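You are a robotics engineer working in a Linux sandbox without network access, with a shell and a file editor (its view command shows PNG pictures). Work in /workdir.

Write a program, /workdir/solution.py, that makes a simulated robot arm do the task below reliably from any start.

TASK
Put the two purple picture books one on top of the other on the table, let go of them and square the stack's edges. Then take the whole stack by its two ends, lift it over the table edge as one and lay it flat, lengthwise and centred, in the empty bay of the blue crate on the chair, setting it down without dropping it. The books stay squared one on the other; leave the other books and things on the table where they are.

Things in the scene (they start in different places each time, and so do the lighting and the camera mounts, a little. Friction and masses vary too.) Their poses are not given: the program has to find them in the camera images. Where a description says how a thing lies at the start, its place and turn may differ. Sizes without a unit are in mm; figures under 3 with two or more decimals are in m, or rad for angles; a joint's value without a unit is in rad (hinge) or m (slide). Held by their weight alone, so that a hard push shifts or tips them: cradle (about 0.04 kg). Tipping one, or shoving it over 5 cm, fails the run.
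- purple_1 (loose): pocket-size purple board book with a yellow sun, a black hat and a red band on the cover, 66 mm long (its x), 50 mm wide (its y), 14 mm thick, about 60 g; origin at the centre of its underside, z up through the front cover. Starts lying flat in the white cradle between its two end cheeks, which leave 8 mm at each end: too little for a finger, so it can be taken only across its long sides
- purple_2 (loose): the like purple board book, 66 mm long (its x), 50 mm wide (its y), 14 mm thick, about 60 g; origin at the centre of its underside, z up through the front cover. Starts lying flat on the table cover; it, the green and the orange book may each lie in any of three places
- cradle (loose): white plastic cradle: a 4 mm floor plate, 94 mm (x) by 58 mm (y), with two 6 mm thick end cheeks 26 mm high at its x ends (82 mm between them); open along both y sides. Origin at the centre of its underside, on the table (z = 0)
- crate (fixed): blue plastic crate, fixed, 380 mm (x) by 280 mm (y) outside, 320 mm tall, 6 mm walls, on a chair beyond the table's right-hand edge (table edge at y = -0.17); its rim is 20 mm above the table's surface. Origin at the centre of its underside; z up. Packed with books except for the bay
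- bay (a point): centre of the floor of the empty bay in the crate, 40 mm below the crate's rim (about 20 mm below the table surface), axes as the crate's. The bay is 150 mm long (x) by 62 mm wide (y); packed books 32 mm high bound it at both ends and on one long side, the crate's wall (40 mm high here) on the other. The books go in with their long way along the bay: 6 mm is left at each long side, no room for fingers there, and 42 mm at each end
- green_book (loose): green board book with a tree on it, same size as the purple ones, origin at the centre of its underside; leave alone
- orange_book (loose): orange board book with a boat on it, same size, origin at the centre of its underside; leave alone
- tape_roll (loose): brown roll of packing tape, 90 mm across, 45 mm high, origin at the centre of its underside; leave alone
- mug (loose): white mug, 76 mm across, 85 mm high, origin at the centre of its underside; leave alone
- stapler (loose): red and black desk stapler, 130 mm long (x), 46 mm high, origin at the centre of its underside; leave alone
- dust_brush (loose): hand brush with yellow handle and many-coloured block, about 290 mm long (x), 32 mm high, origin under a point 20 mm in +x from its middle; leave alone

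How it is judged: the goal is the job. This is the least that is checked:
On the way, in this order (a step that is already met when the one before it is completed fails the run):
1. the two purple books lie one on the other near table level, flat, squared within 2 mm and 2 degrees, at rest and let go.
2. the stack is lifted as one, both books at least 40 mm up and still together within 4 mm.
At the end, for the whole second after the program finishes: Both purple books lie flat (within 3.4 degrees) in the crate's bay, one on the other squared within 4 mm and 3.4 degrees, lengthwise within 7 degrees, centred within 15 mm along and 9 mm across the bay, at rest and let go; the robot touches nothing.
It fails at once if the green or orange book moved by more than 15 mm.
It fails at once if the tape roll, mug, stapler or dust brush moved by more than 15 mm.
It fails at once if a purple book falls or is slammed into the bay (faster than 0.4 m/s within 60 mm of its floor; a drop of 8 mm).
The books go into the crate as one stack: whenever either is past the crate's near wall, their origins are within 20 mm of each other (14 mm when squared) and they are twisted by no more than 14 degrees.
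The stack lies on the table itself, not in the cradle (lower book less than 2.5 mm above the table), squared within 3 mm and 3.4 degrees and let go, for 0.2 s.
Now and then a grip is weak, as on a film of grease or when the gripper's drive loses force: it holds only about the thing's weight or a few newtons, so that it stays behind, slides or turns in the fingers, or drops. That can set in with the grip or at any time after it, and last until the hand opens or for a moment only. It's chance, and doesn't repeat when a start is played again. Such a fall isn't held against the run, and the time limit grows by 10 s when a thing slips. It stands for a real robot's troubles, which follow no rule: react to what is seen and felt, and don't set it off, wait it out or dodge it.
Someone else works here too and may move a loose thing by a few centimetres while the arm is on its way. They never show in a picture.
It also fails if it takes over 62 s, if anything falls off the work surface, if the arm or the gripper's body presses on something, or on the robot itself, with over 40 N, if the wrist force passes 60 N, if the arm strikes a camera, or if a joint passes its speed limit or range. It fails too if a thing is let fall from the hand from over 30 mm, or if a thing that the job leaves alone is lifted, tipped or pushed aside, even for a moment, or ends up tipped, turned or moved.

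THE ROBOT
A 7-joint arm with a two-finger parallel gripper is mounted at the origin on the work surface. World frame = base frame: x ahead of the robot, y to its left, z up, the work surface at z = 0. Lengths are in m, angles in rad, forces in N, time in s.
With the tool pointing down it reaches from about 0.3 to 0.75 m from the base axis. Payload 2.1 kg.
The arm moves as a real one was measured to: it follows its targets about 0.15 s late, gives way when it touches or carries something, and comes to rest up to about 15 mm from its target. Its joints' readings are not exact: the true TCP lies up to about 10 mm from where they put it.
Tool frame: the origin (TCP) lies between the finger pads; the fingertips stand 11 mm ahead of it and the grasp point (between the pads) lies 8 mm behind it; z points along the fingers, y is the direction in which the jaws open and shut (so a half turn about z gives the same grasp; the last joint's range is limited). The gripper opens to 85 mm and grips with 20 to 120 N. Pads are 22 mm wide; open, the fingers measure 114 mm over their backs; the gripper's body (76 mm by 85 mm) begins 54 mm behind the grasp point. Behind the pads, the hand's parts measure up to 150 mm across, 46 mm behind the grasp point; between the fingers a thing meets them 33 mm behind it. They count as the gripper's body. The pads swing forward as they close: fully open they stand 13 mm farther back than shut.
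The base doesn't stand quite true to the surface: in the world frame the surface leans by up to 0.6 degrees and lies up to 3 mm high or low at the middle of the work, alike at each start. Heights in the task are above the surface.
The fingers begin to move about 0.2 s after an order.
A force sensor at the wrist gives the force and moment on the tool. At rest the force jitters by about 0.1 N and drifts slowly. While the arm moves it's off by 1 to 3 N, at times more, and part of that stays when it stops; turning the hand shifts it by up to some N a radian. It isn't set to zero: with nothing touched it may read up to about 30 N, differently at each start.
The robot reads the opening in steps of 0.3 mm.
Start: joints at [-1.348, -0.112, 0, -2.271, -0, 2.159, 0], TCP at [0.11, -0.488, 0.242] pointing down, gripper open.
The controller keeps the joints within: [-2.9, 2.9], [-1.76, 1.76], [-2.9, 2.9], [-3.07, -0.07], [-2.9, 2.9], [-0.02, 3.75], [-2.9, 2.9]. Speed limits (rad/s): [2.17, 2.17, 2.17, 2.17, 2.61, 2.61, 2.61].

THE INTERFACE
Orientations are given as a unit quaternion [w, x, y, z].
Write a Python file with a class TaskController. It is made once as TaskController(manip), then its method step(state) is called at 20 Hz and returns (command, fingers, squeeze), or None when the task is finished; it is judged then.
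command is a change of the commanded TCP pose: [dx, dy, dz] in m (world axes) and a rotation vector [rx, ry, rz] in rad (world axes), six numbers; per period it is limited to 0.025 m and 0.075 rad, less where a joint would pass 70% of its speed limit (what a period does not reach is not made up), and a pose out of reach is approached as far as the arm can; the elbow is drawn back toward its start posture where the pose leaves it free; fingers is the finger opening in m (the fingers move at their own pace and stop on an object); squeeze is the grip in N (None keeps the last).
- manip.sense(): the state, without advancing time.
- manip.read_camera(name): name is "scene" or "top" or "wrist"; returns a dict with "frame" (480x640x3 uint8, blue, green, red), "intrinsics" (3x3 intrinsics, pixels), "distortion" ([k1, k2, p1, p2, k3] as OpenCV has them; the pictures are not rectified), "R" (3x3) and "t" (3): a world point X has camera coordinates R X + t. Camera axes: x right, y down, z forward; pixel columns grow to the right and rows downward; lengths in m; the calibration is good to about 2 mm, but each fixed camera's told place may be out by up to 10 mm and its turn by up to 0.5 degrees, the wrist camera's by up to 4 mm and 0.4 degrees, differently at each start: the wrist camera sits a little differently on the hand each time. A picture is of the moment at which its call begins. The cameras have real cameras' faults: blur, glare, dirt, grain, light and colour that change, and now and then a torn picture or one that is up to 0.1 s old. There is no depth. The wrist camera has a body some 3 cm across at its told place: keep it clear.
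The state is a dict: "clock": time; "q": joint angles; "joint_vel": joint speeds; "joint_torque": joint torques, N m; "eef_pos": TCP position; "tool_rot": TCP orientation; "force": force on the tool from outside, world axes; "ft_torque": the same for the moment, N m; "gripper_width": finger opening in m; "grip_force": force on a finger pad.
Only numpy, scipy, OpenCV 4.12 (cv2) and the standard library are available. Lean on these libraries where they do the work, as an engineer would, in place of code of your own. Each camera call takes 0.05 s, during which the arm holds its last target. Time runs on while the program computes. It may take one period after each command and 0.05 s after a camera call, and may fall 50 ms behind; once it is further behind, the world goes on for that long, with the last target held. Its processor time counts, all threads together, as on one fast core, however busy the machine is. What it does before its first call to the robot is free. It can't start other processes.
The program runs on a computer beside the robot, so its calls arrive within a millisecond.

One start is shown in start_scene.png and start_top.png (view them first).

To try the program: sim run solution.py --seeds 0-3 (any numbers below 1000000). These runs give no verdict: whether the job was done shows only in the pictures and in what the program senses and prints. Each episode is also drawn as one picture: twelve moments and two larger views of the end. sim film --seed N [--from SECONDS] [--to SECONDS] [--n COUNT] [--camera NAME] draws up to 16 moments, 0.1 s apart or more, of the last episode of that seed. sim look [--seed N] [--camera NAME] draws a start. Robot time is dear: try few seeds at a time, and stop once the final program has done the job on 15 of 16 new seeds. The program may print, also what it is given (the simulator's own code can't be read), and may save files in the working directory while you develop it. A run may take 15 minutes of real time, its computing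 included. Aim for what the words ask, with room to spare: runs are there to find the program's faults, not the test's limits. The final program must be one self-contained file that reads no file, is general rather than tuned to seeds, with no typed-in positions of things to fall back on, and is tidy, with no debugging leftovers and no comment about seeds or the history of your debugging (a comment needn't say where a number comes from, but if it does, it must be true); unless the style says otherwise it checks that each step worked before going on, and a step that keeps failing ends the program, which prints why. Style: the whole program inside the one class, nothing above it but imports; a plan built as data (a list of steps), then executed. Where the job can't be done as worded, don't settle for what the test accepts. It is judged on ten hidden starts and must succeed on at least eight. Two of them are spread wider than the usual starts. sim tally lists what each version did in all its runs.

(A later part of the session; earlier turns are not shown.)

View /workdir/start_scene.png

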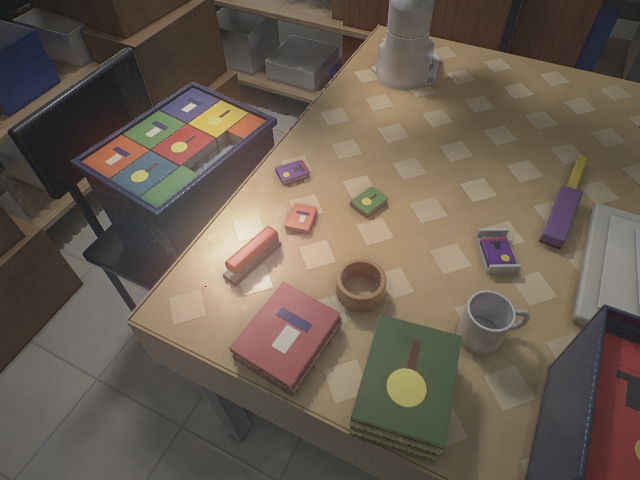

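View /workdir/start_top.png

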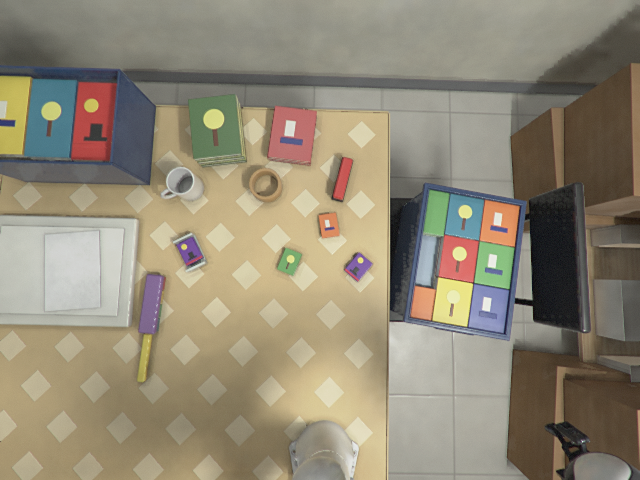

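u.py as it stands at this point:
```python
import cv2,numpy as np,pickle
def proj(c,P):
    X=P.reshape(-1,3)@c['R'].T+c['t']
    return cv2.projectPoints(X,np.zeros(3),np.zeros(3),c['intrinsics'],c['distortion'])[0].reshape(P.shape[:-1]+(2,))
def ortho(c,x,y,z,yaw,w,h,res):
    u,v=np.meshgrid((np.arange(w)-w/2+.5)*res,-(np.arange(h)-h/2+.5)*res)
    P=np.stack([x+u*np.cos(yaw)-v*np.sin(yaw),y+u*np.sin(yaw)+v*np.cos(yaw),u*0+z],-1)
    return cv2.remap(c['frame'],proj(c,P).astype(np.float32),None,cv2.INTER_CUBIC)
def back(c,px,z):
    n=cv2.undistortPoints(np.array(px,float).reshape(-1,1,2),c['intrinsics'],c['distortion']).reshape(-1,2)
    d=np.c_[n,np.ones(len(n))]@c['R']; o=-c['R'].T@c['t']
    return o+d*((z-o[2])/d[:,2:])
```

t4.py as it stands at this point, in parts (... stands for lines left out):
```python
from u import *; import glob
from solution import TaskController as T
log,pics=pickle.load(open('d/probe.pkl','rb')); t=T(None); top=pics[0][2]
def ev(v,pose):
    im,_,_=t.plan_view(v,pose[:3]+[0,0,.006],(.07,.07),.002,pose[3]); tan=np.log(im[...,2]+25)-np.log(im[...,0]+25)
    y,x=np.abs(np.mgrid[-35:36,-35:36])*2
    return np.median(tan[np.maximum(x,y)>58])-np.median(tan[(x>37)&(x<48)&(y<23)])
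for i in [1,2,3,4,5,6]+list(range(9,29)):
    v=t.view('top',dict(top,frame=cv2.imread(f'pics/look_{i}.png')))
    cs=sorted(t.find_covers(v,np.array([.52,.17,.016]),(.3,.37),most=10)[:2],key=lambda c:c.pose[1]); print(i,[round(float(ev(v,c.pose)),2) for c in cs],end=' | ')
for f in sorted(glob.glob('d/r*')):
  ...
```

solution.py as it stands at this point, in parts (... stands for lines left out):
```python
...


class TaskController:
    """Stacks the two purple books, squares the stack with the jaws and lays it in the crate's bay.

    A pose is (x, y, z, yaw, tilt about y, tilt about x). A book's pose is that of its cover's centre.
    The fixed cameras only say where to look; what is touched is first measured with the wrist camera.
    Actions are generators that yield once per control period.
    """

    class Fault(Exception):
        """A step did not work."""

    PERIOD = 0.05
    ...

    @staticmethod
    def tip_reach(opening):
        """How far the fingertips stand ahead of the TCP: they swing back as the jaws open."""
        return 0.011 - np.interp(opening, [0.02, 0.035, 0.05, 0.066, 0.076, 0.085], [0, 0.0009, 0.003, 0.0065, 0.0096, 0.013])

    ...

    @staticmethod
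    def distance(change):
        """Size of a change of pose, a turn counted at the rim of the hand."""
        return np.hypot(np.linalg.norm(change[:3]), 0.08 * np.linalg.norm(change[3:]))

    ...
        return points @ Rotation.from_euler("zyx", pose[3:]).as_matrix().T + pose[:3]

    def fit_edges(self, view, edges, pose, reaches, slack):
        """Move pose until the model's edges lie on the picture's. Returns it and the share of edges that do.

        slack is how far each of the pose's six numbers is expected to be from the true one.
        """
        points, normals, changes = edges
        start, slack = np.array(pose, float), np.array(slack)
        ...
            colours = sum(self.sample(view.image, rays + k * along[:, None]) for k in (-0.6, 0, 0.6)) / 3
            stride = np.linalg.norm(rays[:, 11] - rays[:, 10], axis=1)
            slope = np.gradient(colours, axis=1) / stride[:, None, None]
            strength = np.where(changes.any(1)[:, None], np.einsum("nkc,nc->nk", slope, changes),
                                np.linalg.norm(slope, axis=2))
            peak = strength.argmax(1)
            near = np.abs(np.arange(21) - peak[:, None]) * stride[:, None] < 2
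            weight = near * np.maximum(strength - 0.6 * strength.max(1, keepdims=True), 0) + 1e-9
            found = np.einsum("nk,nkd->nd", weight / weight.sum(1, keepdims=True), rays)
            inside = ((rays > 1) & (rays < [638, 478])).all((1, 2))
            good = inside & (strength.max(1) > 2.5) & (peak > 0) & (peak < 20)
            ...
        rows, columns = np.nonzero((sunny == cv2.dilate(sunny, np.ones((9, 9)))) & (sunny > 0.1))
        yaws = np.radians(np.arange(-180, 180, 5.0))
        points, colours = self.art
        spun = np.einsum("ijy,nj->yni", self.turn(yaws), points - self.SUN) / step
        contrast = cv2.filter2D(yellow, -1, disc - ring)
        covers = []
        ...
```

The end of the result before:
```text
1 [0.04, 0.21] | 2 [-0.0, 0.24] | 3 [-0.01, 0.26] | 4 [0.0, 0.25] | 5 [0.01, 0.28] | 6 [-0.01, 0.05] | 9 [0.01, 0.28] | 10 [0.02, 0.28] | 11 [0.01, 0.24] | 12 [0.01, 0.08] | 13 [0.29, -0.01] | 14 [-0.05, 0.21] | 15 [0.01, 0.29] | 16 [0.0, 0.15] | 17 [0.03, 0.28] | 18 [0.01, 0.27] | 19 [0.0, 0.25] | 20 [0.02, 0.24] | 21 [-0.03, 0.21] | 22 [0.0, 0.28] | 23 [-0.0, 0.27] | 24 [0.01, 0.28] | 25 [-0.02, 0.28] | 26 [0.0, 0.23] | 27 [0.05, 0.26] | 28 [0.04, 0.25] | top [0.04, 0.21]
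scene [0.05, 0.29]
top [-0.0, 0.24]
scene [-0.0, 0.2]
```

```bash
cd /workdir; cat > solution.py <<'E'
from collections import Counter, deque
from types import SimpleNamespace

import cv2
import numpy as np
from scipy.optimize import least_squares
from scipy.spatial import cKDTree
from scipy.spatial.transform import Rotation


class TaskController:
    """Stacks the two purple books, squares the stack with the jaws and lays it in the crate's bay.

    A pose is (x, y, z, yaw, tilt about y, tilt about x); a book's pose is that of its cover's centre.
    The fixed cameras only say where to look: whatever is touched is first measured with the wrist camera.
    Actions are generators that yield once per control period.
    """

    class Fault(Exception):
        """A step did not work."""

    PERIOD = 0.05
    TRIES = 4

    # The things.
    LENGTH, WIDTH, THICK = 0.066, 0.050, 0.014
    SUN, SUN_RADIUS = np.array([0.01815, 0.008]), 0.00815
    PURPLE, YELLOW, BLACK, RED = np.array([[175, 90, 140], [110, 230, 245], [80, 80, 80], [90, 90, 230]], float)
    CRADLE_FLOOR = 0.004
    RIM_Z, PACKED_Z, FLOOR_Z = 0.020, 0.012, -0.020
    TABLE_EDGE = -0.17

    # The hand. A grasp is named by the jaws' turn from the book's own yaw.
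    DOWN = Rotation.from_euler("x", np.pi)
    SIDES, ENDS = 0.0, np.pi / 2
    SPAN = {SIDES: WIDTH, ENDS: LENGTH}
    OPENING = {SIDES: 0.064, ENDS: 0.079}
    FINGER = np.array([0.008, 0.022])  # a fingertip's thickness and width
    SQUEEZE = 50.0
    TIP_GAP = 0.004  # fingertips above the underside of what they hold

    # The arm: each link's (a, d, alpha), and a rough model of how its joints trail their targets.
    LINKS = [(0, 0.333, 0), (0, 0, -np.pi / 2), (0, 0.316, np.pi / 2), (0.0825, 0, np.pi / 2),
             (-0.0825, 0.384, -np.pi / 2), (0, 0, np.pi / 2), (0.088, 0, np.pi / 2)]
    JOINT_STIFFNESS = np.diag([40, 30, 50, 25, 35, 25, 10])
    HAND_STIFFNESS = np.diag([170, 170, 170, 5, 5, 5])
    FRICTION = np.array([0.42, 0.58, 0.42, 0.46, 0.52, 0.80, 0.20])
    DAMPING = np.array([6.0, 4.2, 6.0, 5.0, 3.0, 2.1, 1.1])
    INERTIA = np.array([0.55, 0.58, 0.60, 0.35, 0.07, 0.06, 0.03])

    def __init__(self, manip):
        self.manip = manip
        self.maps = {}
        self.art = self.cover_art()
        self.cover_edges = self.cover_edge_model()
        self.crate_lines = self.crate_line_model()
        self.bay_edges = self.edge_points(self.crate_lines[:4], 0.003)

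        # Each step: name, action, and the step to take up if it fails.
        # An action may return the name of the step to go on with; otherwise the next one follows.
        self.plan = [
            ("find", self.find_things, "find"),
            ("measure bay", self.measure_bay, "find"),
            ("pick", self.pick_book, "take stock"),
            ("stack", self.stack_book, "take stock"),
            ("square sides", self.square_sides, "take stock"),
            ("square ends", self.square_ends, "take stock"),
            ("lift", self.lift_stack, "take stock"),
            ("carry", self.carry_stack, "take stock"),
            ("lay", self.lay_stack, "take stock"),
            ("check", self.check_result, "take stock"),
            ("take stock", self.take_stock, "take stock"),
        ]
        self.faults = Counter()
        self.job = self.execute()

        self.state = self.pose = self.goal = self.sent = self.path = self.aims = None
        self.sag, self.sliding = np.zeros(6), np.zeros(7)
        self.forces = deque(maxlen=4)
        self.speed = 0.0
        self.touching = False
        self.opening = 0.085

        self.top = self.base = self.bay = None  # the two books and the bay
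        self.site = None                        # where the base book last lay on the table
        self.view = None                        # the last wrist picture in which a book was measured
        self.grasp = self.held = self.source = None  # how, where in the hand and from where something is held
        self.shift = None                       # a move of the stack that makes room at its ends
        self.made_room = False
        self.side_bias = self.height_bias = None  # the wrist camera's error against the fingers

    def step(self, state):
        self.state = state
        pose = self.hand_pose(state)
        if self.goal is None:
            self.pose = self.goal = self.sent = pose
            self.path, self.aims = deque([pose] * 3, maxlen=3), deque([pose] * 5, maxlen=5)
        self.speed = self.distance(pose - self.pose) / self.PERIOD
        self.pose = pose
        self.forces.append(np.array(state["force"]))
        if next(self.job, "finished") == "finished":
            return None
        return self.servo(), self.opening, self.SQUEEZE

    def execute(self):
        names = [name for name, _, _ in self.plan]
        index = 0
        while True:
            name, action, fallback = self.plan[index]
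            try:
                following = yield from action()
            except self.Fault as fault:
                print(f"{self.state['clock']:.1f} s: step '{name}' failed: {fault}")
                self.faults[name] += 1
                if self.faults[name] >= self.TRIES:
                    print(f"Giving up: step '{name}' failed {self.TRIES} times, last because {fault}.")
                    yield from self.empty_hand()
                    return
                following = fallback
            if following == "done":
                print(f"{self.state['clock']:.1f} s: the stack lies in the bay.")
                return
            index = names.index(following) if following else index + 1

    def require(self, condition, complaint):
        if not condition:
            raise self.Fault(complaint)

    # ------------------------------------------------------------------- steps

    def find_things(self):
        """Find both books and the crate roughly. The book in the cradle is to go on top."""
        yield
        views = [self.look("top"), self.look("scene")]
        crates = []
        for view in views[::-1] if self.faults["measure bay"] == 2 else views:
            crates.append(self.find_crate(view, np.array([0.52, self.TABLE_EDGE - 0.16, 0]), 0.18,
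                                          np.radians(np.arange(-36, 37, 2.0)), 0.005))
            if crates[-1].match > 0.45:
                break
        crate = max(crates, key=lambda c: c.match)
        self.require(crate.match > 0.25, "the crate is not to be seen")
        self.bay = crate.pose
        books = self.books_in(views)
        self.require(len(books) >= 2, "two purple books are not to be seen")
        self.base, self.top = sorted(books[:2], key=lambda book: sum(self.cradled(v, book) for v in views))
        self.site = self.base

    def measure_bay(self):
        """Measure the bay from above, with the hand turned as it will be when it lays the stack there."""
        yaw = self.bay[3] - self.ENDS
        yield from self.move(self.level(self.bay, (0.072, 0.019), 0.13 + 0.02 * self.faults["measure bay"], yaw))
        yield from self.settle()
        found = []
        for _ in range(4):
            view = self.look("wrist")
            rough = self.find_crate(view, self.bay, 0.045, self.bay[3] + np.radians(np.arange(-4, 5, 1.0)), 0.003)
            pose, share = self.fit_edges(view, self.bay_edges, rough.pose, (0.009, 0.006, 0.003),
                                         (0.02, 0.02, 0.02, 0.1, 0.001, 0.001))
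            if share > 0.6 and abs(pose[2]) < 0.025:
                if found and self.distance(pose - found[-1]) < 0.002:
                    self.bay = (pose + found[-1]) / 2 * [1, 1, 1, 1, 0, 0]
                    return
                found.append(pose)
            yield
        raise self.Fault("the bay's edges are not clear in the picture")

    def pick_book(self):
        self.top = yield from self.inspect(self.top, self.SIDES)
        grasp = self.SIDES
        if self.height_bias is not None:
            grasp = self.roomier_grasp(self.top)
        self.top = yield from self.reach_around(self.top, grasp, self.THICK)
        yield from self.grip(self.top, grasp)
        if self.side_bias is None:
            self.side_bias = np.clip(self.held[1], -0.006, 0.006)
        yield from self.rise(0.085)

    def stack_book(self):
        """Lay the held book on the other, or on the table if the other has fallen into the crate."""
        first = self.in_crate(self.base)
        if first:
            target = self.site
            yield from self.bring(target, 0.085)
            yield from self.settle()
        else:
            self.base = self.site = yield from self.inspect(self.base, self.grasp, ahead=0.07)
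            target = self.base * [1, 1, 1, 1, 0, 0] + [0, 0, self.THICK, 0, 0, 0]
        yield from self.see_held()
        self.top = target
        yield from self.bring(target, 0.008)
        yield from self.settle(0.002)
        yield from self.set_down(target)
        yield from self.release()
        if first:
            self.top, self.base = self.base, target
            yield from self.rise(0.07)
            return "pick"
        self.top = yield from self.see_cover(target)
        self.require(abs(self.top[2] - target[2]) < 0.005 and self.tilt(self.top) < 0.1,
                     "the book does not lie flat on the other")

    def square_sides(self):
        """Close the jaws on the long sides of both books, which lines them up and turns them alike."""
        self.top = yield from self.reach_around(self.top, self.SIDES, 2 * self.THICK)
        yield from self.grip(self.top, self.SIDES)
        if self.shift is not None:
            target, self.shift = self.top + np.r_[self.shift, 0, 0, 0, 0], None
            yield from self.rise(0.02)
            yield from self.bring(target, 0.02)
            yield from self.set_down(target)
            self.top = target
        yield from self.release()
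        yield from self.rise(0.045)

    def square_ends(self):
        """Close the jaws on the ends of both books, let go, and check that the stack stands square."""
        self.top = yield from self.inspect(self.top, self.ENDS, then=self.bay[3] - self.ENDS)
        if not self.in_crate(self.top):
            self.site = self.top - [0, 0, self.THICK, 0, 0, 0]
            self.shift = None if self.made_room else self.way_to_room(self.top)
            if self.shift is not None:
                self.made_room = True
                return "square sides"
        self.top = yield from self.reach_around(self.top, self.ENDS, 2 * self.THICK)
        yield from self.grip(self.top, self.ENDS)
        yield from self.release()
        yield from self.wait(0.4)
        self.top = yield from self.see_cover(self.top)
        self.require(not self.overhangs(self.top, 0.002), "the books are not square")

    def lift_stack(self):
        yield from self.grip(self.top, self.ENDS)
        gripped = self.held
        yield from self.rise(0.062)
        yield from self.settle()
        yield from self.see_held_stack()
        self.require(self.distance((self.held - gripped) * [1, 1, 1, 0.4, 0.4, 0.4]) < 0.003,
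                     "the stack slides in the fingers")

    def carry_stack(self):
        yield from self.bring(self.laid(), 0.08, self.bay[3] - self.ENDS)
        yield from self.settle()
        yield from self.see_held_stack()

    def lay_stack(self):
        target = self.top = self.laid()
        yield from self.bring(target, self.RIM_Z - self.FLOOR_Z + 0.01)
        yield from self.settle(0.0015)
        yield from self.set_down(target)
        yield from self.release()
        yield from self.rise(0.06)

    def check_result(self):
        self.top = yield from self.inspect(self.top, self.ENDS, ahead=0.055)
        self.require(self.well_laid(self.top), "the stack does not lie flat, square and centred in the bay")
        return "done"

    def take_stock(self):
        """After a failure: free the hand, see how the books lie now, and name the step to go on with."""
        yield from self.empty_hand()
        spot = [self.pose, self.top, self.site, self.bay][self.faults["take stock"]]
        yaw = self.hand_yaw(spot, self.goal[3])
        yield from self.move(self.level(spot, (0.03, 0), 0.2, yaw))
        yield from self.settle()
        books = self.books_in([self.look("top"), self.look("scene")], self.look("wrist"))
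        self.require(books, "no purple book is to be seen face up")
        if len(books) >= 2:
            overlap = np.linalg.norm((books[0] - books[1])[:2]) < self.LENGTH
            self.base, self.top = sorted(books[:2], key=lambda book: book[2] if overlap else
                                         np.linalg.norm((book - self.site)[:2]))
            return "pick"
        book = yield from self.inspect(books[0], self.ENDS if self.in_crate(books[0]) else self.SIDES)
        if self.well_laid(book):
            return "done"
        flat = self.tilt(book) < 0.1
        if not self.in_crate(book):
            self.require(not flat or book[2] > self.site[2] + 0.6 * self.THICK, "only one purple book is to be seen")
        self.top = book
        if flat and not self.overhangs(book, 0.005):
            return "square ends" if self.in_crate(book) else "square sides"
        self.base = np.r_[book[:2], book[2] - self.THICK, book[3], 0, 0]
        return "pick"

    # ---------------------------------------------------------------- handling

    def inspect(self, book, grasp, ahead=0.03, then=None):
        """Hover beside a book, turned for the grasp, and measure it. If it isn't seen, try from farther off."""
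        yaw = self.hand_yaw(book, book[3] + grasp, then)
        for farther in (0, 0.04):
            yield from self.move(self.level(book, (ahead + farther, 0), book[2] + 0.088 + farther, yaw))
            yield from self.settle()
            try:
                return (yield from self.see_cover(book))
            except self.Fault:
                if farther:
                    raise

    def reach_around(self, book, grasp, height):
        """Lower the open fingers around the top `height` of a book or stack. Returns its last measured pose."""
        calibrating = self.height_bias is None
        self.opening = 0.078 if calibrating else self.OPENING[grasp]
        for _ in range(3):
            if abs(np.sin(self.goal[3] - book[3] - grasp)) > 0.3:
                yield from self.rise(book[2] + 0.045 - self.goal[2])
                book = yield from self.inspect(book, grasp)
            if self.distance((self.over(book, grasp, 0) - self.goal) * [1, 1, 0, 1, 0, 0]) < 0.006:
                break
            yield from self.rise(book[2] + 0.03 - self.goal[2])
            yield from self.move(self.over(book, grasp, 0.014 + self.tip_reach(self.opening)))
            yield from self.settle()
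            book = yield from self.see_cover(book)
        else:
            raise self.Fault("the book does not stay where it was seen")
        yield from self.move(self.over(book, grasp, self.goal[2] - book[2]))
        if calibrating:
            yield from self.touch_table(book)
        goal = self.over(book, grasp, self.TIP_GAP - height + self.tip_reach(self.SPAN[grasp]) + self.height_bias)
        yield from self.move(goal, speed=0.08, limit=9)
        yield from self.settle(0.002)
        self.require(self.pose[2] < goal[2] + 0.004, "the fingers do not get down beside the book")
        return book

    def touch_table(self, book):
        """Feel for the table beside the cradled book, to learn how wrong the camera's heights are."""
        table = self.over(book, self.SIDES, self.tip_reach(self.opening) - self.THICK - self.CRADLE_FLOOR)
        yield from self.move(table + [0, 0, 0.008, 0, 0, 0], speed=0.08, limit=9)
        touched = yield from self.feel_down(table[2] - 0.009)
        self.require(touched, "the table is not felt where it is seen")
        self.height_bias = np.clip(self.pose[2] - table[2], -0.007, 0.005)

    def over(self, book, grasp, height):
        """The hand's pose when it is centred over a book for the grasp."""
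        yaw = self.hand_yaw(book, book[3] + grasp)
        return self.level(book, (0, -(self.side_bias or 0)), book[2] + height, yaw)

    def hand_yaw(self, place, yaw, then=None):
        """The nearest equal of yaw (a half turn makes no difference) that the last joint can reach at place."""
        bearing = np.arctan2(place[1], place[0])
        options = [a for a in yaw + np.pi * np.arange(-4, 5) if abs(a - bearing) < 2.5]
        roomy = [a for a in options if abs(a - bearing) < 2.25 or abs(a - self.goal[3]) < 0.3]
        return min(roomy, key=lambda a: abs(a - self.goal[3]) + (0 if then is None else abs(a - then)))

    @staticmethod
    def tip_reach(opening):
        """How far the fingertips stand ahead of the TCP: they swing back as the jaws open."""
        return np.interp(opening, [0.02, 0.05, 0.066, 0.076, 0.085], [0.011, 0.008, 0.0045, 0.0014, -0.002])

    def grip(self, book, grasp):
        """Close on a book or stack; check by the jaws' width, their force and the camera that it is held."""
        self.grasp, self.source, self.opening = grasp, self.goal, 0.0
        yield from self.wait(0.3)
        for _ in range(12):
            width = self.state["gripper_width"]
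            yield from self.wait(0.1)
            if abs(width - self.state["gripper_width"]) < 0.0004:
                break
        self.require(-0.004 < self.state["gripper_width"] - self.SPAN[grasp] < 0.001,
                     f"the jaws closed to {1000 * self.state['gripper_width']:.1f} mm")
        self.require(self.state["grip_force"] > 0.3 * self.SQUEEZE, "the grip is weak")
        yield from self.see_held(book)

    def lost(self):
        return self.grasp is not None and self.state["gripper_width"] < self.SPAN[self.grasp] - 0.006

    def release(self):
        self.opening = max(self.OPENING[self.grasp], self.state["gripper_width"] + 0.006)
        self.opening, self.grasp, self.held = min(self.opening, 0.085), None, None
        yield from self.wait(0.25)
        for _ in range(20):
            if self.state["gripper_width"] > self.opening - 0.002:
                return
            yield
        raise self.Fault("the jaws do not open")

    def bring(self, target, above, near=None, **how):
        """Move what is held until it is level and straight above target, its yaw the same or half a turn off."""
        yaw = self.hand_yaw(target, target[3] - self.held[3])
        if near is not None:
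            yaw += np.pi * round((near - yaw) / np.pi)
        hand = Rotation.from_euler("z", yaw + self.held[3]) * self.rotation(self.held).inv()
        place = target[:3] + [0, 0, above] - hand.apply(self.held[:3])
        yield from self.move(np.r_[place, self.angles(hand, yaw)], **how)

    def set_down(self, target):
        """Lower what is held until it is felt to rest, and check that it does so at target's height."""
        yield from self.bring(target, 0.006, speed=0.07, limit=9)
        touched = yield from self.feel_down(target[2] - self.held[2] - 0.008)
        if not touched or abs(self.pose[2] + self.held[2] - target[2]) > 0.004:
            yield from self.wait(0.15)
            yield from self.see_held()
            self.require(self.pose[2] + self.held[2] < target[2] + 0.006, "it meets something before it is down")

    def empty_hand(self):
        """Put anything still held back where it came from, and go up with open fingers."""
        self.stop()
        self.held = None
        try:
            if self.grasp is not None and not self.lost():
                if self.distance(self.goal - self.source) > 0.006:
                    if np.linalg.norm((self.goal - self.source)[:2]) > 0.006:
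                        yield from self.rise(max(self.source[2], 0) + 0.065 - self.goal[2])
                        yield from self.move(np.r_[self.source[:2], self.goal[2], self.source[3:]])
                    yield from self.move(self.source + [0, 0, 0.025, 0, 0, 0], speed=0.1, limit=9)
                    yield from self.feel_down(self.source[2] - 0.004)
        except self.Fault as fault:
            print(f"While putting the book back: {fault}")
        if self.grasp is not None and not self.lost():
            self.opening = min(max(self.OPENING[self.grasp], self.state["gripper_width"] + 0.006), 0.085)
            yield from self.wait(0.5)
        self.grasp = None
        yield from self.rise(0.09 - self.goal[2], limit=np.inf)
        self.opening = 0.085

    # ------------------------------------------------------- judging the scene

    def see_cover(self, guess, half=0.1):
        """Measure the cover nearest to guess with the wrist camera."""
        for _ in range(3):
            view = self.look("wrist")
            covers = self.find_covers(view, guess[:3], (half, half), (0.88, 0.92, 0.96, 1.0, 1.04, 1.08, 1.12), 3)
            for cover in sorted(covers, key=lambda c: np.linalg.norm((c.pose - guess)[:3])):
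                pose, share = self.fit_cover(view, cover.pose)
                if share > 0.6:
                    self.view = view
                    return pose
            yield
        raise self.Fault("the book is not seen where it should be")

    def see_held(self, guess=None):
        """Measure where in the hand the held book is. A slight tilt is taken for the camera's noise."""
        if guess is None:
            guess = self.placed(self.pose, self.held[:3])
        book = yield from self.see_cover(np.r_[guess[:3], 0, 0, 0], 0.05)
        to_hand = self.rotation(self.view.hand).inv()
        held = np.r_[to_hand.apply((book - self.view.hand)[:3]), self.angles(to_hand * self.rotation(book), 0)]
        self.require(np.linalg.norm(held[:3]) < 0.045 and self.tilt(held) < 0.5, "the book is not well in the hand")
        self.held = held if self.tilt(held) > 0.05 else held * [1, 1, 1, 1, 0, 0]
        return book

    def see_held_stack(self):
        for _ in range(2):
            book = yield from self.see_held()
            if self.has_book_under(book) and not self.overhangs(book, 0.003):
                return
        raise self.Fault("the lower book is not square under the upper one")

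    def books_in(self, fixed_views, wrist_view=None):
        """Poses of the purple covers in these pictures, surest first."""
        books = []
        if wrist_view is not None:
            centre = np.r_[wrist_view.eye[:2], 0.025]
            for cover in self.find_covers(wrist_view, centre, (0.25, 0.25), (0.94, 0.97, 1.0, 1.03, 1.06), 6):
                pose, share = self.fit_cover(wrist_view, cover.pose)
                if share > 0.4 or cover.match > 0.7:
                    books.append(pose)
        region = (np.array([0.52, 0.18, 0.018]), (0.3, 0.38)) if wrist_view is None else (
            np.array([0.52, 0.02, 0.018]), (0.3, 0.54))
        covers = [cover for view in fixed_views for cover in self.find_covers(view, *region, (1.0,), 10)]
        for cover in sorted(covers, key=lambda c: -c.match):
            if cover.match > 0.55 and all(np.linalg.norm((cover.pose - book)[:2]) > 0.055 for book in books):
                books.append(cover.pose)
        return books

    def cradled(self, view, book):
        """How much whiter it is just beyond a book's ends than farther around it."""
        image, _, _ = self.plan_view(view, book[:3] + [0, 0, 0.004], (0.07, 0.07), 0.002, book[3])
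        tan = np.log((image[..., 2] + 25) / (image[..., 0] + 25))
        y, x = np.abs(np.mgrid[-35:36, -35:36]) * 0.002
        return np.median(tan[np.maximum(x, y) > 0.058]) - np.median(tan[(x > 0.037) & (x < 0.048) & (y < 0.023)])

    def outline(self, book, margin, depth):
        """Mask of where a block under the cover, grown by margin, is in the last wrist picture."""
        x, y = self.LENGTH / 2 + margin, self.WIDTH / 2 + margin
        corners = np.array([(a, b, c) for a in (-x, x) for b in (-y, y) for c in (0, -depth)])
        hull = cv2.convexHull(self.project(self.view, self.placed(book, corners)).round().astype(np.int32))
        return cv2.fillConvexPoly(np.zeros((480, 640), np.uint8), hull, 1) > 0

    def purple_mask(self, book):
        purple = self.purpleness(self.view.image)
        return purple > 0.4 * np.percentile(purple[self.outline(book, -0.003, 0)], 60)

    def overhangs(self, book, tolerance):
        """Whether purple shows outside the block that two squared books would fill."""
        band = self.outline(book, tolerance + 0.004, 2 * self.THICK) & ~self.outline(book, tolerance, 2 * self.THICK)
        return self.purple_mask(book)[band].mean() > 0.07

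    def has_book_under(self, book):
        """Whether a second book's back cover shows along the long side that faces the wrist camera."""
        side = np.sign(self.rotation(book).inv().apply(self.view.eye - book[:3])[1])
        x, z = np.meshgrid(np.linspace(-0.025, 0.025, 11), np.linspace(-0.032, -0.021, 15), indexing="ij")
        points = self.placed(book, np.dstack([x, np.full_like(x, side * self.WIDTH / 2), z]))
        purple = self.purpleness(self.sample(self.view.image, self.project(self.view, points)))
        return np.median(purple.max(1)) > 0.03

    def clutter(self, book):
        """Tree of the points around a book, in its own axes, that are redder or greener than the table."""
        image, valid, to_world = self.plan_view(self.view, np.r_[book[:2], self.site[2]], (0.11, 0.11), 0.002)
        hue = np.log((image[..., 2] + 30) / (image[..., 1] + 30))
        odd = ((np.abs(hue - np.median(hue[valid])) > 0.17) & valid).astype(np.uint8)
        rows, columns = np.nonzero(cv2.morphologyEx(odd, cv2.MORPH_OPEN, np.ones((3, 3))))
        points = (np.c_[columns, rows, np.ones(len(rows))] @ to_world.T - book[:2]) @ self.turn(book[3])
        beside = (np.abs(points) > [self.LENGTH / 2 + 0.006, self.WIDTH / 2 + 0.006]).any(1)
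        return cKDTree(np.vstack([points[beside], [1, 1]]))

    def footprint(self, grasp):
        """Points that the open fingertips cover, in the book's axes."""
        out = self.OPENING[grasp] / 2 + np.linspace(0, self.FINGER[0], 3)
        points = np.array([(a, b) for a in np.linspace(-0.5, 0.5, 7) * self.FINGER[1] for b in np.r_[out, -out]])
        return points @ self.turn(grasp).T

    def roomier_grasp(self, book):
        """How to take a book that may have fallen anywhere: by its sides, unless only its ends are free."""
        if self.in_crate(book):
            return self.ENDS
        clutter = self.clutter(book)
        sides, ends = (clutter.query(self.footprint(grasp))[0].min() for grasp in (self.SIDES, self.ENDS))
        return self.ENDS if sides < 0.003 < ends and self.cradled(self.view, book) < 0.1 else self.SIDES

    def way_to_room(self, book):
        """The shortest move of the stack that leaves room for the fingers at its ends; None if none is needed."""
        clutter = self.clutter(book)
        if clutter.query(self.footprint(self.ENDS))[0].min() > 0.003:
            return None
        cover = np.mgrid[-1:1:9j, -1:1:7j].reshape(2, -1).T * [self.LENGTH / 2, self.WIDTH / 2]
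        needed = np.vstack([cover, self.footprint(self.SIDES), self.footprint(self.ENDS)])
        shifts = np.mgrid[-0.03:0.03:13j, -0.03:0.03:13j].reshape(2, -1).T
        room = clutter.query(shifts[:, None] + needed)[0].min(1)
        shifts = shifts @ self.turn(book[3]).T
        on_table = book[1] + shifts[:, 1] > self.TABLE_EDGE + 0.045
        return shifts[np.argmax(on_table + np.minimum(room, 0.01) - 0.1 * np.linalg.norm(shifts, axis=1))]

    def in_crate(self, book):
        return book[1] < self.TABLE_EDGE - 0.02

    def laid(self):
        """The top cover's pose when the stack lies in the bay."""
        return self.bay + [0, 0, self.FLOOR_Z + 2 * self.THICK, 0, 0, 0]

    def well_laid(self, book):
        error = book - self.laid()
        along, across = np.abs(error[:2] @ self.turn(self.bay[3]))
        return (along < 0.011 and across < 0.008 and abs(error[2]) < 0.007 and abs(np.sin(error[3])) < 0.1
                and self.tilt(book) < 0.08 and not self.overhangs(book, 0.003))

    # ------------------------------------------------------------------ motion

    def move(self, end, speed=0.4, limit=18):
        """A minimum-jerk move of the goal. It fails if the force changes by over limit or the load is lost."""
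        start, force = self.goal, np.mean(self.forces, axis=0)
        length, angle = np.linalg.norm((end - start)[:3]), np.linalg.norm((end - start)[3:])
        seconds = max(1.875 * length / speed, 1.875 * angle / 1.35, np.sqrt(length / 0.2), np.sqrt(angle / 0.7))
        count = round(seconds / self.PERIOD + 0.3)
        for i in range(1, count + 1):
            u = i / count
            self.goal = start + (end - start) * u ** 3 * (10 - 15 * u + 6 * u * u)
            self.touching = False
            yield
            self.require(self.held is None or not self.lost(), "the load slipped out of the fingers")
            self.require(np.linalg.norm(self.forces[-1] - force) < limit, "the hand bumped into something")

    def rise(self, height, **how):
        if height > 0:
            yield from self.move(self.goal + [0, 0, height, 0, 0, 0], **how)

    def feel_down(self, lowest):
        """Creep down until something pushes back, or to lowest. Says whether something did."""
        free = np.median(self.forces, axis=0)[2]
        while self.pose[2] > lowest and self.goal[2] > lowest - 0.008:
            self.goal = self.goal - [0, 0, 0.02 * self.PERIOD, 0, 0, 0]
            yield
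            self.require(self.held is None or not self.lost(), "the load slipped out of the fingers")
            if self.forces[-1][2] - free > 3.5:
                self.goal = np.r_[self.goal[:2], self.pose[2], self.goal[3:]]
                self.path.extend([self.goal] * 3)
                self.touching = True
                return True
        return False

    def stop(self):
        self.goal = np.r_[self.pose[:4], self.goal[4:]]
        self.path.extend([self.goal] * 3)

    def settle(self, tolerance=0.01):
        """Wait, for a second at most, until the hand is still and near its goal."""
        still = 0
        for _ in range(20):
            still = still + 1 if self.speed < 0.014 else 0
            if still >= 2 and self.distance(self.goal - self.pose) < tolerance:
                return
            yield

    def wait(self, seconds):
        for _ in range(round(seconds / self.PERIOD)):
            yield

    def servo(self):
        """The command that takes the hand to self.goal.

        The target is led by what the joints need to overcome friction, damping and inertia;
        what error remains is learnt as self.sag.
        """
        self.path.append(self.goal)
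        jacobian = self.jacobian()
        inverse = np.linalg.pinv(jacobian)
        rate = inverse @ (self.path[2] - self.path[1]) / self.PERIOD
        push = inverse @ (self.path[2] - 2 * self.path[1] + self.path[0]) / self.PERIOD ** 2
        elbow_drift = -self.state["q"][2] * (np.eye(7) - inverse @ jacobian)[2]
        self.sliding = np.clip(self.sliding + (rate + elbow_drift) * self.PERIOD / 0.002, -1, 1)
        stiffness = self.JOINT_STIFFNESS + jacobian.T @ self.HAND_STIFFNESS @ jacobian
        torque = self.FRICTION * self.sliding + self.DAMPING * rate + self.INERTIA * push
        lead = jacobian @ np.linalg.solve(stiffness, torque)

        if not self.touching:
            due = (self.aims[-2] + self.aims[-3]) / 2
            pace = self.distance(self.aims[-1] - self.aims[0]) / (4 * self.PERIOD)
            self.sag += 0.25 / (1 + (pace / 0.08) ** 2) * (due - self.pose - self.sag)
            self.sag = np.clip(self.sag, *np.outer([-1, 1], [0.025] * 3 + [0.1] * 3))
        self.aims.append(self.goal + self.sag)

        change = self.aims[-1] + lead - self.sent
        change /= max(1, np.linalg.norm(change[:3]) / 0.0245, np.linalg.norm(change[3:]) / 0.073)
        turn = self.rotation(self.sent + change) * self.rotation(self.sent).inv()
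        self.sent = self.sent + change
        return np.r_[change[:3], turn.as_rotvec()]

    def jacobian(self):
        """Change of the hand's pose per change of each joint."""
        axes, origin, columns = np.eye(3), np.zeros(3), []
        for (a, d, alpha), angle in zip(self.LINKS, self.state["q"]):
            origin = origin + a * axes[:, 0]
            axes = axes @ Rotation.from_euler("XZ", [alpha, angle]).as_matrix()
            origin = origin + d * axes[:, 2]
            columns.append(np.r_[np.cross(axes[:, 2], self.pose[:3] - origin), axes[::-1, 2]])
        return np.array(columns).T

    # ------------------------------------------------------------------- poses

    def hand_pose(self, state):
        rotation = Rotation.from_quat(state["tool_rot"], scalar_first=True) * self.DOWN.inv()
        return np.r_[state["eef_pos"], self.angles(rotation, 0 if self.pose is None else self.pose[3])]

    @staticmethod
    def rotation(pose):
        return Rotation.from_euler("zyx", pose[3:])

    @staticmethod
    def angles(rotation, near):
        """A rotation's yaw and tilts, the yaw within half a turn of near."""
        yaw, *tilts = rotation.as_euler("zyx")
        return np.r_[near + (yaw - near + np.pi) % (2 * np.pi) - np.pi, tilts]

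    @staticmethod
    def turn(yaw):
        return np.array([[np.cos(yaw), -np.sin(yaw)], [np.sin(yaw), np.cos(yaw)]])

    @staticmethod
    def tilt(pose):
        return np.hypot(pose[4], pose[5])

    @staticmethod
    def distance(change):
        """Size of a change of pose, a turn counted at the rim of the hand."""
        return np.hypot(np.linalg.norm(change[:3]), 0.08 * np.linalg.norm(change[3:]))

    def level(self, place, offset, z, yaw):
        """The untilted pose at place plus an offset in its own axes."""
        return np.r_[place[:2] + self.turn(yaw) @ offset, z, yaw, 0, 0]

    def placed(self, pose, points):
        return points @ self.rotation(pose).as_matrix().T + pose[:3]

    # ------------------------------------------------------------------ models

    def cover_art(self):
        """Points spread over the cover, which of them are purple, and the pattern of their colours."""
        x, y = (a.ravel() for a in np.meshgrid(np.arange(-30, 31, 3.0), np.arange(-21, 22, 3.0)))
        points = np.c_[x, y] / 1000
        colours = np.tile(self.PURPLE, (len(x), 1))
        colours[np.linalg.norm(points - self.SUN, axis=1) < self.SUN_RADIUS] = self.YELLOW
        colours[(x > -23.6) & (((x < -18.5) & (abs(y) < 13)) | ((x < -3.1) & (abs(y) < 7)))] = self.BLACK
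        colours[x < -26.6] = self.RED
        return points, (colours == self.PURPLE).all(1), self.pattern(colours)

    @staticmethod
    def pattern(colours):
        """Colours made ready for correlation, with brightness counting little so that shadows do too."""
        logs = np.log(colours + 25)
        logs = logs - 0.7 * logs.mean(-1, keepdims=True)
        logs = logs - logs.mean(-2, keepdims=True)
        return logs / (np.linalg.norm(logs, axis=(-2, -1), keepdims=True) + 1e-6)

    @staticmethod
    def edge_points(lines, spacing):
        """Sample lines (from, to, height, colour change), in mm, into points, normals and colour changes.

        A normal points to the right of its line. A change is in (blue, green, red, saturation), along the normal.
        """
        points, normals, changes = [], [], []
        for a, b, z, change in lines:
            a, b = np.array([*a, z]) / 1000, np.array([*b, z]) / 1000
            length = np.linalg.norm(b - a)
            count = max(1, round(length / spacing))
            points += [a + (b - a) * (i + 0.5) / count for i in range(count)]
            normals += [np.cross(b - a, [0, 0, 1]) / length] * count
            changes += [np.array(change) / np.linalg.norm(change)] * count
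        return np.array(points), np.array(normals), np.array(changes)

    def cover_edge_model(self):
        """Edges of the cover and of its picture, each with the purple on its left."""
        off = (-1, 2, -1, 0)
        hat, band, sun = (np.r_[colour - self.PURPLE, 0] for colour in (self.BLACK, self.RED, self.YELLOW))
        angle = np.linspace(2 * np.pi, 0, 25)
        ring = 1000 * (self.SUN + self.SUN_RADIUS * np.c_[np.cos(angle), np.sin(angle)])
        lines = [((-24, -25), (31, -25), off), ((33, -23), (33, 23), off), ((31, 25), (-24, 25), off),
                 ((-26.6, 24), (-26.6, -24), band), ((-23.6, -12), (-23.6, 12), hat),
                 ((-17, 7), (-4.5, 7), hat), ((-3.1, 6), (-3.1, -6), hat), ((-4.5, -7), (-17, -7), hat),
                 ((-23, 13), (-19, 13), hat), ((-19, -13), (-23, -13), hat)]
        lines += [(a, b, sun) for a, b in zip(ring, ring[1:])]
        return self.edge_points([(a, b, 0, change) for a, b, change in lines], 0.002)

    def crate_line_model(self):
        """Edges of the crate from above, about the bay's centre; the four nearest the bay come first."""
        rim, packed = 1000 * self.RIM_Z, 1000 * self.PACKED_Z
        less_blue, paler = (-1, 0, 1, 0), (0, 0, 0, -1)
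        lines = [((-76, -26), (-76, 26), packed, paler), ((76, 26), (76, -26), packed, paler),
                 ((72, -32.5), (-72, -32.5), packed, paler), ((120, 46.7), (-120, 46.7), rim, less_blue)]
        outer = [(-120, 47), (-180, 47), (-180, -253), (220, -253), (220, 47), (120, 47)]
        inner = [(204, 31), (204, -237), (-164, -237), (-164, 31), (204, 31)]
        return lines + [(a, b, rim, less_blue) for ring in (outer, inner) for a, b in zip(ring, ring[1:])]

    # ------------------------------------------------------------------ vision

    def look(self, name):
        """An undistorted picture, its projection matrix, the camera's place, and the hand's pose at the time."""
        hand = self.hand_pose(self.manip.sense())
        shot = self.manip.read_camera(name)
        if name not in self.maps:
            self.maps[name] = cv2.initUndistortRectifyMap(shot["intrinsics"], shot["distortion"], None,
                                                          shot["intrinsics"], (640, 480), cv2.CV_16SC2)
        image = cv2.remap(shot["frame"], *self.maps[name], cv2.INTER_LINEAR, borderMode=cv2.BORDER_REPLICATE)
        return SimpleNamespace(image=cv2.GaussianBlur(image.astype(np.float32), (0, 0), 0.7), hand=hand,
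                               matrix=shot["intrinsics"] @ np.c_[shot["R"], shot["t"]], eye=-shot["R"].T @ shot["t"])

    @staticmethod
    def project(view, points):
        pixels = points @ view.matrix[:, :3].T + view.matrix[:, 3]
        return pixels[..., :2] / pixels[..., 2:]

    @staticmethod
    def sample(image, pixels):
        return cv2.remap(image, pixels.astype(np.float32), None, cv2.INTER_LINEAR)

    @staticmethod
    def purpleness(image):
        blue, green, red = np.moveaxis(image, -1, 0)
        return (np.minimum(blue, red) - green) / (green + 40)

    def plan_view(self, view, centre, half, scale, yaw=0.0):
        """The picture laid on the level plane through centre, its valid part, and the map from pixel to x, y."""
        size = np.round(2 * np.array(half) / scale).astype(int) + 1
        axes = self.turn(yaw) * scale
        to_world = np.c_[axes, centre[:2] - axes @ (size - 1) / 2]
        warp = view.matrix @ np.vstack([to_world, [0, 0, centre[2]], [0, 0, 1]])
        flags = cv2.INTER_LINEAR | cv2.WARP_INVERSE_MAP
        image = cv2.warpPerspective(view.image, warp, tuple(size), flags=flags, borderMode=cv2.BORDER_REPLICATE)
        valid = cv2.warpPerspective(np.ones((480, 640), np.uint8), warp, tuple(size), flags=flags)
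        return image, valid > 0, to_world

    def find_covers(self, view, centre, half, scales, most):
        """Purple covers around centre, best first: a sun on purple, and the turn about it that matches the art."""
        step = 0.002
        image, valid, to_world = self.plan_view(view, centre, half, step)
        image = cv2.GaussianBlur(image, (0, 0), 0.6)
        radius = np.hypot(*np.mgrid[-7:8, -7:8]) * step
        disc, ring = radius < 0.006, (radius > 0.0095) & (radius < 0.0145)
        disc, ring = disc / disc.sum(), ring / ring.sum()
        spot = cv2.filter2D(2 * np.log(image[..., 1] + 30) - np.log(image[..., 0] + 30), -1, disc - ring)
        sunny = np.minimum(spot, 4 * cv2.filter2D(self.purpleness(image), -1, ring) + 0.3) * valid
        rows, columns = np.nonzero((sunny == cv2.dilate(sunny, np.ones((9, 9)))) & (sunny > 0.1))
        yaws = np.radians(np.arange(-180, 180, 5.0))
        points, plain, pattern = self.art
        spun = np.einsum("ijy,nj->yni", self.turn(yaws), points - self.SUN) / step
        covers = []
        for i in np.argsort(-sunny[rows, columns])[:most]:
            low = np.maximum([rows[i] - 3, columns[i] - 3], 0)
            patch = spot[low[0]:rows[i] + 4, low[1]:columns[i] + 4]
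            moments = cv2.moments(np.maximum(patch - 0.7 * patch.max(), 0))
            sun = low[::-1] + np.array([moments["m10"], moments["m01"]]) / moments["m00"]
            match = np.einsum("ync,nc->y", self.pattern(self.sample(image, sun + spun)), pattern)
            near = (match.argmax() + np.arange(-2, 3)) % len(yaws)
            seen = self.sample(image, np.concatenate([sun + scale * spun[near] for scale in scales]))
            match = np.einsum("ync,nc->y", self.pattern(seen), pattern)
            best = match.argmax()
            if match[best] > 0.45 and self.purpleness(np.median(seen[best, plain], axis=0)) > 0.02:
                scale, yaw = scales[best // len(near)], yaws[near[best % len(near)]]
                place = view.eye + (np.r_[to_world @ [*sun, 1], centre[2]] - view.eye) / scale
                place[:2] -= self.turn(yaw) @ self.SUN
                covers.append(SimpleNamespace(pose=np.r_[place, yaw, 0, 0], match=match[best]))
        return sorted(covers, key=lambda c: -c.match)

    def fit_cover(self, view, pose):
        """Refine a cover's pose, leaving out the borders along which the book's side shows."""
        points, normals, changes = self.cover_edges
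        border = (np.abs(points[:, :2]) > [self.LENGTH / 2 - 1e-4, self.WIDTH / 2 - 1e-4]).any(1)
        facing = ((self.rotation(pose).inv().apply(view.eye - pose[:3]) - points) * normals).sum(1) > 0.005
        keep = ~(border & facing)
        return self.fit_edges(view, (points[keep], normals[keep], changes[keep]), pose,
                              (0.0035, 0.002, 0.0015), (0.02, 0.02, 0.02, 0.2, 0.07, 0.07))

    def find_crate(self, view, centre, half, yaws, step):
        """The bay's pose, within half of centre, at which the crate's lines best lie on the picture's edges."""
        points, normals, _ = self.edge_points(self.crate_lines, step)
        low, high = points[:, :2].min(0), points[:, :2].max(0)
        cells = np.round((points[:, :2] - low) / step).astype(int)
        stencil = np.zeros((cells[:, 1].max() + 1, cells[:, 0].max() + 1, 2), np.float32)
        weights = np.where(points[:, 2] < self.RIM_Z - 0.001, 2, 1)
        stencil[cells[:, 1], cells[:, 0], np.abs(normals[:, 1]).round().astype(int)] = weights
        found = []
        for yaw in yaws:
            middle = np.r_[centre[:2] + self.turn(yaw) @ (low + high) / 2, self.RIM_Z - 0.003]
            image, valid, to_world = self.plan_view(view, middle, (high - low) / 2 + half, step, yaw)
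            gx, gy = (np.sqrt(cv2.transform(cv2.Sobel(np.sqrt(image), -1, *order) ** 2, np.ones((1, 3))))
                      for order in ((1, 0), (0, 1)))
            edges = np.maximum(np.tanh(np.dstack([gx - gy, gy - gx]) / 6), 0) * valid[..., None]
            _, score, _, corner = cv2.minMaxLoc(cv2.matchTemplate(edges, stencil, cv2.TM_CCORR))
            found.append(SimpleNamespace(pose=np.r_[to_world @ [*(corner - low / step), 1], 0, yaw, 0, 0],
                                         match=score / stencil.sum()))
        return max(found, key=lambda c: c.match)

    def fit_edges(self, view, edges, pose, reaches, slack):
        """Move pose until the model's edges lie on the picture's. Returns it and the share of edges that do.

        Each round looks for every edge within its reach; slack is how far off the pose's six numbers may be.
        """
        points, normals, changes = edges
        start, slack = pose, np.array(slack)
        for reach in reaches:
            offsets = np.linspace(-reach, reach, 21)
            rays = self.project(view, self.placed(pose, points[:, None] + offsets[:, None] * normals[:, None]))
            along = self.project(view, self.placed(pose, points + 0.001 * np.cross(normals, [0, 0, 1]))) - rays[:, 10]
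            across = along[:, ::-1] * [1, -1] / np.linalg.norm(along, axis=1, keepdims=True)
            colours = sum(self.sample(view.image, rays + k * along[:, None]) for k in (-0.6, 0, 0.6)) / 3
            colours = np.dstack([colours, np.ptp(colours, axis=2)])
            stride = np.linalg.norm(rays[:, 11] - rays[:, 10], axis=1, keepdims=True)
            strength = np.einsum("nkc,nc->nk", np.gradient(colours, axis=1), changes) / stride
            peak = strength.argmax(1)
            near = np.abs(np.arange(21) - peak[:, None]) * stride < 2
            weight = near * np.maximum(strength - 0.6 * strength.max(1, keepdims=True), 0) + 1e-9
            found = np.einsum("nk,nkd->nd", weight / weight.sum(1, keepdims=True), rays)
            inside = ((rays > 1) & (rays < [638, 478])).all((1, 2))
            good = inside & (strength.max(1) > 1.5) & (peak > 0) & (peak < 20)
            if good.sum() < 30:
                return pose, 0.0

            def misfit(trial):
                return ((self.project(view, self.placed(trial, points[good])) - found[good]) * across[good]).sum(1)

            pose = start + slack * least_squares(
                lambda u: np.r_[misfit(start + slack * u), 0.5 * u], (pose - start) / slack,
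                loss="soft_l1", f_scale=0.4, max_nfev=8, ftol=1e-3).x
        return pose, (np.abs(misfit(pose)) < 1.3).sum() / inside.sum()
E
cat > off.py <<'E'
from u import *; import glob,time,sys
from solution import TaskController as T
np.set_printoptions(precision=4,suppress=True,linewidth=200)
class M:
    def sense(s): return s.st
    def read_camera(s,n): return s.c
m=M(); t=T(m)
def view(n,st,c): m.st=st;m.c=c; return t.look(n)
E
cat > t5.py <<'E'
from off import *
log,pics=pickle.load(open('d/probe.pkl','rb')); _,st,top=pics[0]
for i in [1,2,3,4,5,6]+list(range(9,29)):
    v=view('top',st,dict(top,frame=cv2.imread(f'pics/look_{i}.png')))
    print(i,[round(float(c.match),2) for c in t.find_covers(v,np.array([.52,.02,.018]),(.3,.54),(1.,),10)],round(t.find_crate(v,np.array([.52,-.33,0]),.18,np.radians(np.arange(-36,37,2.)),.005).match,2),end=' | ')
print()
for f in sorted(glob.glob('d/r*')):
  L,P=pickle.load(open(f,'rb'))
  for i,(n,s,c) in enumerate(P):
    v=view(n,s,c);t0=time.process_time()
    if i<2:
        k=t.find_crate(v,np.array([.52,-.33,0]),.18,np.radians(np.arange(-36,37,2.)),.005);print(n,k)
        if i==0: bay=k.pose
    elif i==2:
        k=t.find_crate(v,bay,.045,bay[3]+np.radians(np.arange(-4,5,1.)),.003);print(k,t.fit_edges(v,t.bay_edges,k.pose,(.009,.006,.003),(.02,.02,.02,.1,.001,.001)))
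    else:
      for z in (.025,s['eef_pos'][2]+.01):
        for k in t.find_covers(v,np.r_[s['eef_pos'][:2],z],(.1,.1),(.88,.92,.96,1,1.04,1.08,1.12),3)[:1]:
            p,q=t.fit_cover(v,k.pose); t.view=v; t.site=np.r_[0,0,.02]
            if q>.5:print('%.2f %.2f %.2f'%(s['clock'],k.match,q),p,t.overhangs(p,.002),t.has_book_under(p),t.clutter(p).query(t.footprint(t.ENDS))[0].min().round(4),round(time.process_time()-t0,3));t0=time.process_time()
E
python3 t5.py
```

```text
1 [0.84, 0.83] 0.76 | 2 [0.87, 0.86] 0.65 | 3 [0.88, 0.86] 0.62 | 4 [0.87, 0.84] 0.71 | 5 [0.85, 0.84] 0.75 | 6 [0.88, 0.86] 0.66 | 9 [0.87, 0.87] 0.76 | 10 [0.89, 0.88] 0.81 | 11 [0.88, 0.87] 0.73 | 12 [0.84, 0.82] 0.64 | 13 [0.87, 0.86] 0.63 | 14 [0.86, 0.83] 0.64 | 15 [0.88, 0.86] 0.8 | 16 [0.87, 0.79] 0.65 | 17 [0.88, 0.87] 0.84 | 18 [0.87, 0.87] 0.8 | 19 [0.87, 0.84] 0.82 | 20 [0.87, 0.86] 0.71 | 21 [0.87, 0.85] 0.8 | 22 [0.87, 0.86] 0.74 | 23 [0.86, 0.86] 0.68 | 24 [0.89, 0.88] 0.69 | 25 [0.88, 0.88] 0.78 | 26 [0.86, 0.86, 0.48] 0.66 | 27 [0.87, 0.87] 0.67 | 28 [0.86, 0.85] 0.78 | 
top namespace(pose=array([ 0.544 , -0.3089,  0.    , -0.1745,  0.    ,  0.    ]), match=np.float32(0.76011777))
scene namespace(pose=array([ 0.5339, -0.3125,  0.    , -0.2094,  0.    ,  0.    ]), match=np.float32(0.7926699))
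namespace(pose=array([ 0.5456, -0.3184,  0.    , -0.2094,  0.    ,  0.    ]), match=np.float32(0.42639357)) (array([ 0.5485, -0.3213,  0.0082, -0.1996, -0.    ,  0.001 ]), np.float64(0.9506172839506173))
5.92 0.94 1.00 [ 0.4287  0.2367  0.0235  0.4168  0.0001 -0.0007] False True 0.1057 0.024
7.52 0.86 1.00 [ 0.4275  0.2374  0.024   0.4156 -0.008  -0.0065] False True 0.1065 0.024
10.47 0.78 0.89 [ 0.4271  0.2385  0.0238  0.4201 -0.0201  0.001 ] False True 0.1091 0.024
10.47 0.78 0.88 [ 0.4271  0.2385  0.0239  0.4203 -0.02    0.0013] False True 0.1091 0.025
10.57 0.79 0.89 [ 0.4261  0.2381  0.0232  0.4207 -0.0185  0.0014] False True 0.1096 0.023
10.57 0.79 0.89 [ 0.4261  0.2381  0.0232  0.4207 -0.0183  0.0015] False True 0.1096 0.024
10.67 0.79 0.88 [ 0.4258  0.2379  0.023   0.4205 -0.0183 -0.0001] False True 0.1076 0.022
10.67 0.79 0.88 [ 0.4258  0.2379  0.023   0.4206 -0.0175  0.0007] False True 0.1076 0.023
top namespace(pose=array([ 0.4881, -0.2645,  0.    ,  0.1745,  0.    ,  0.    ]), match=np.float32(0.7244317))
scene namespace(pose=array([ 0.5047, -0.2718,  0.    ,  0.1745,  0.    ,  0.    ]), match=np.float32(0.74783945))
namespace(pose=array([ 0.4904, -0.2916,  0.    ,  0.1745,  0.    ,  0.    ]), match=np.float32(0.38942054)) (array([ 0.4955, -0.2901,  0.0086,  0.1719,  0.001 ,  0.0067]), np.float64(1.0))
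5.71 0.93 0.98 [ 0.4758  0.3289  0.0235 -0.1313  0.0003 -0.0098] False True 0.0788 0.038
6.86 0.93 1.00 [ 0.4747  0.3291  0.0235 -0.129  -0.0003  0.0018] False True 0.0425 0.036
6.86 0.89 1.00 [ 0.4747  0.3291  0.0235 -0.1286  0.0001  0.0011] False True 0.0424 0.037
9.81 0.91 0.83 [ 0.4744  0.3257  0.0238 -0.1276 -0.0147 -0.0015] False True 1.3731 0.038
9.81 0.91 0.83 [ 0.4744  0.3257  0.0238 -0.1276 -0.0143 -0.0011] False True 1.3731 0.038
12.41 0.92 1.00 [ 0.5884  0.0864  0.0206  3.0112 -0.0032 -0.0212] True True 0.0004 0.04
12.41 0.91 0.84 [ 0.6385  0.0875  0.1067 -0.1728 -0.0143 -0.0019] True True 0.0282 0.037
12.46 0.92 1.00 [ 0.5884  0.0864  0.0207  3.0114 -0.0005 -0.0206] True True 0.0004 0.04
12.46 0.91 0.84 [ 0.6385  0.0882  0.1066 -0.1724 -0.0152 -0.0018] True True 0.0281 0.038
15.16 0.93 0.99 [ 0.5858  0.0859  0.0347 -0.1341 -0.0031 -0.0091] False True 0.0295 0.036
15.16 0.93 0.99 [ 0.5858  0.0859  0.0347 -0.134  -0.0034 -0.0091] False True 0.0295 0.028
20.91 0.94 1.00 [ 0.5794  0.0862  0.0344 -0.1346 -0.0087 -0.0122] False True 0.0275 0.024
22.51 0.89 1.00 [ 0.5788  0.0869  0.0343 -0.133  -0.0117 -0.0114] False True 0.0228 0.033
22.51 0.83 1.00 [ 0.5788  0.087   0.0343 -0.1329 -0.0119 -0.0113] False True 0.0228 0.031
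26.46 0.86 1.00 [ 0.5766  0.0871  0.0343 -0.1344 -0.0127 -0.0128] False True 0.0229 0.036
26.46 0.87 1.00 [ 0.5766  0.0871  0.0343 -0.1345 -0.0128 -0.0125] False True 0.0229 0.041
26.91 0.81 0.98 [ 0.5786  0.0872  0.0352 -0.1364 -0.0112 -0.0107] False True 0.0274 0.039
26.91 0.82 0.98 [ 0.5786  0.0872  0.0352 -0.1363 -0.0114 -0.0109] False True 0.0274 0.036
28.01 0.82 0.98 [ 0.5743  0.0864  0.0915 -0.1365  0.0041 -0.0157] False True 0.0002 0.043
30.76 0.87 0.93 [ 0.4925 -0.2949  0.0832  0.1821 -0.0225 -0.0082] False True 0.0002 0.035
30.81 0.87 0.93 [ 0.4926 -0.2943  0.0832  0.1826 -0.0217 -0.0077] False True 0.0002 0.034
35.86 0.94 1.00 [ 0.4948 -0.2955  0.0157  0.1942 -0.0239  0.0013] False True 0.0167 0.026
```

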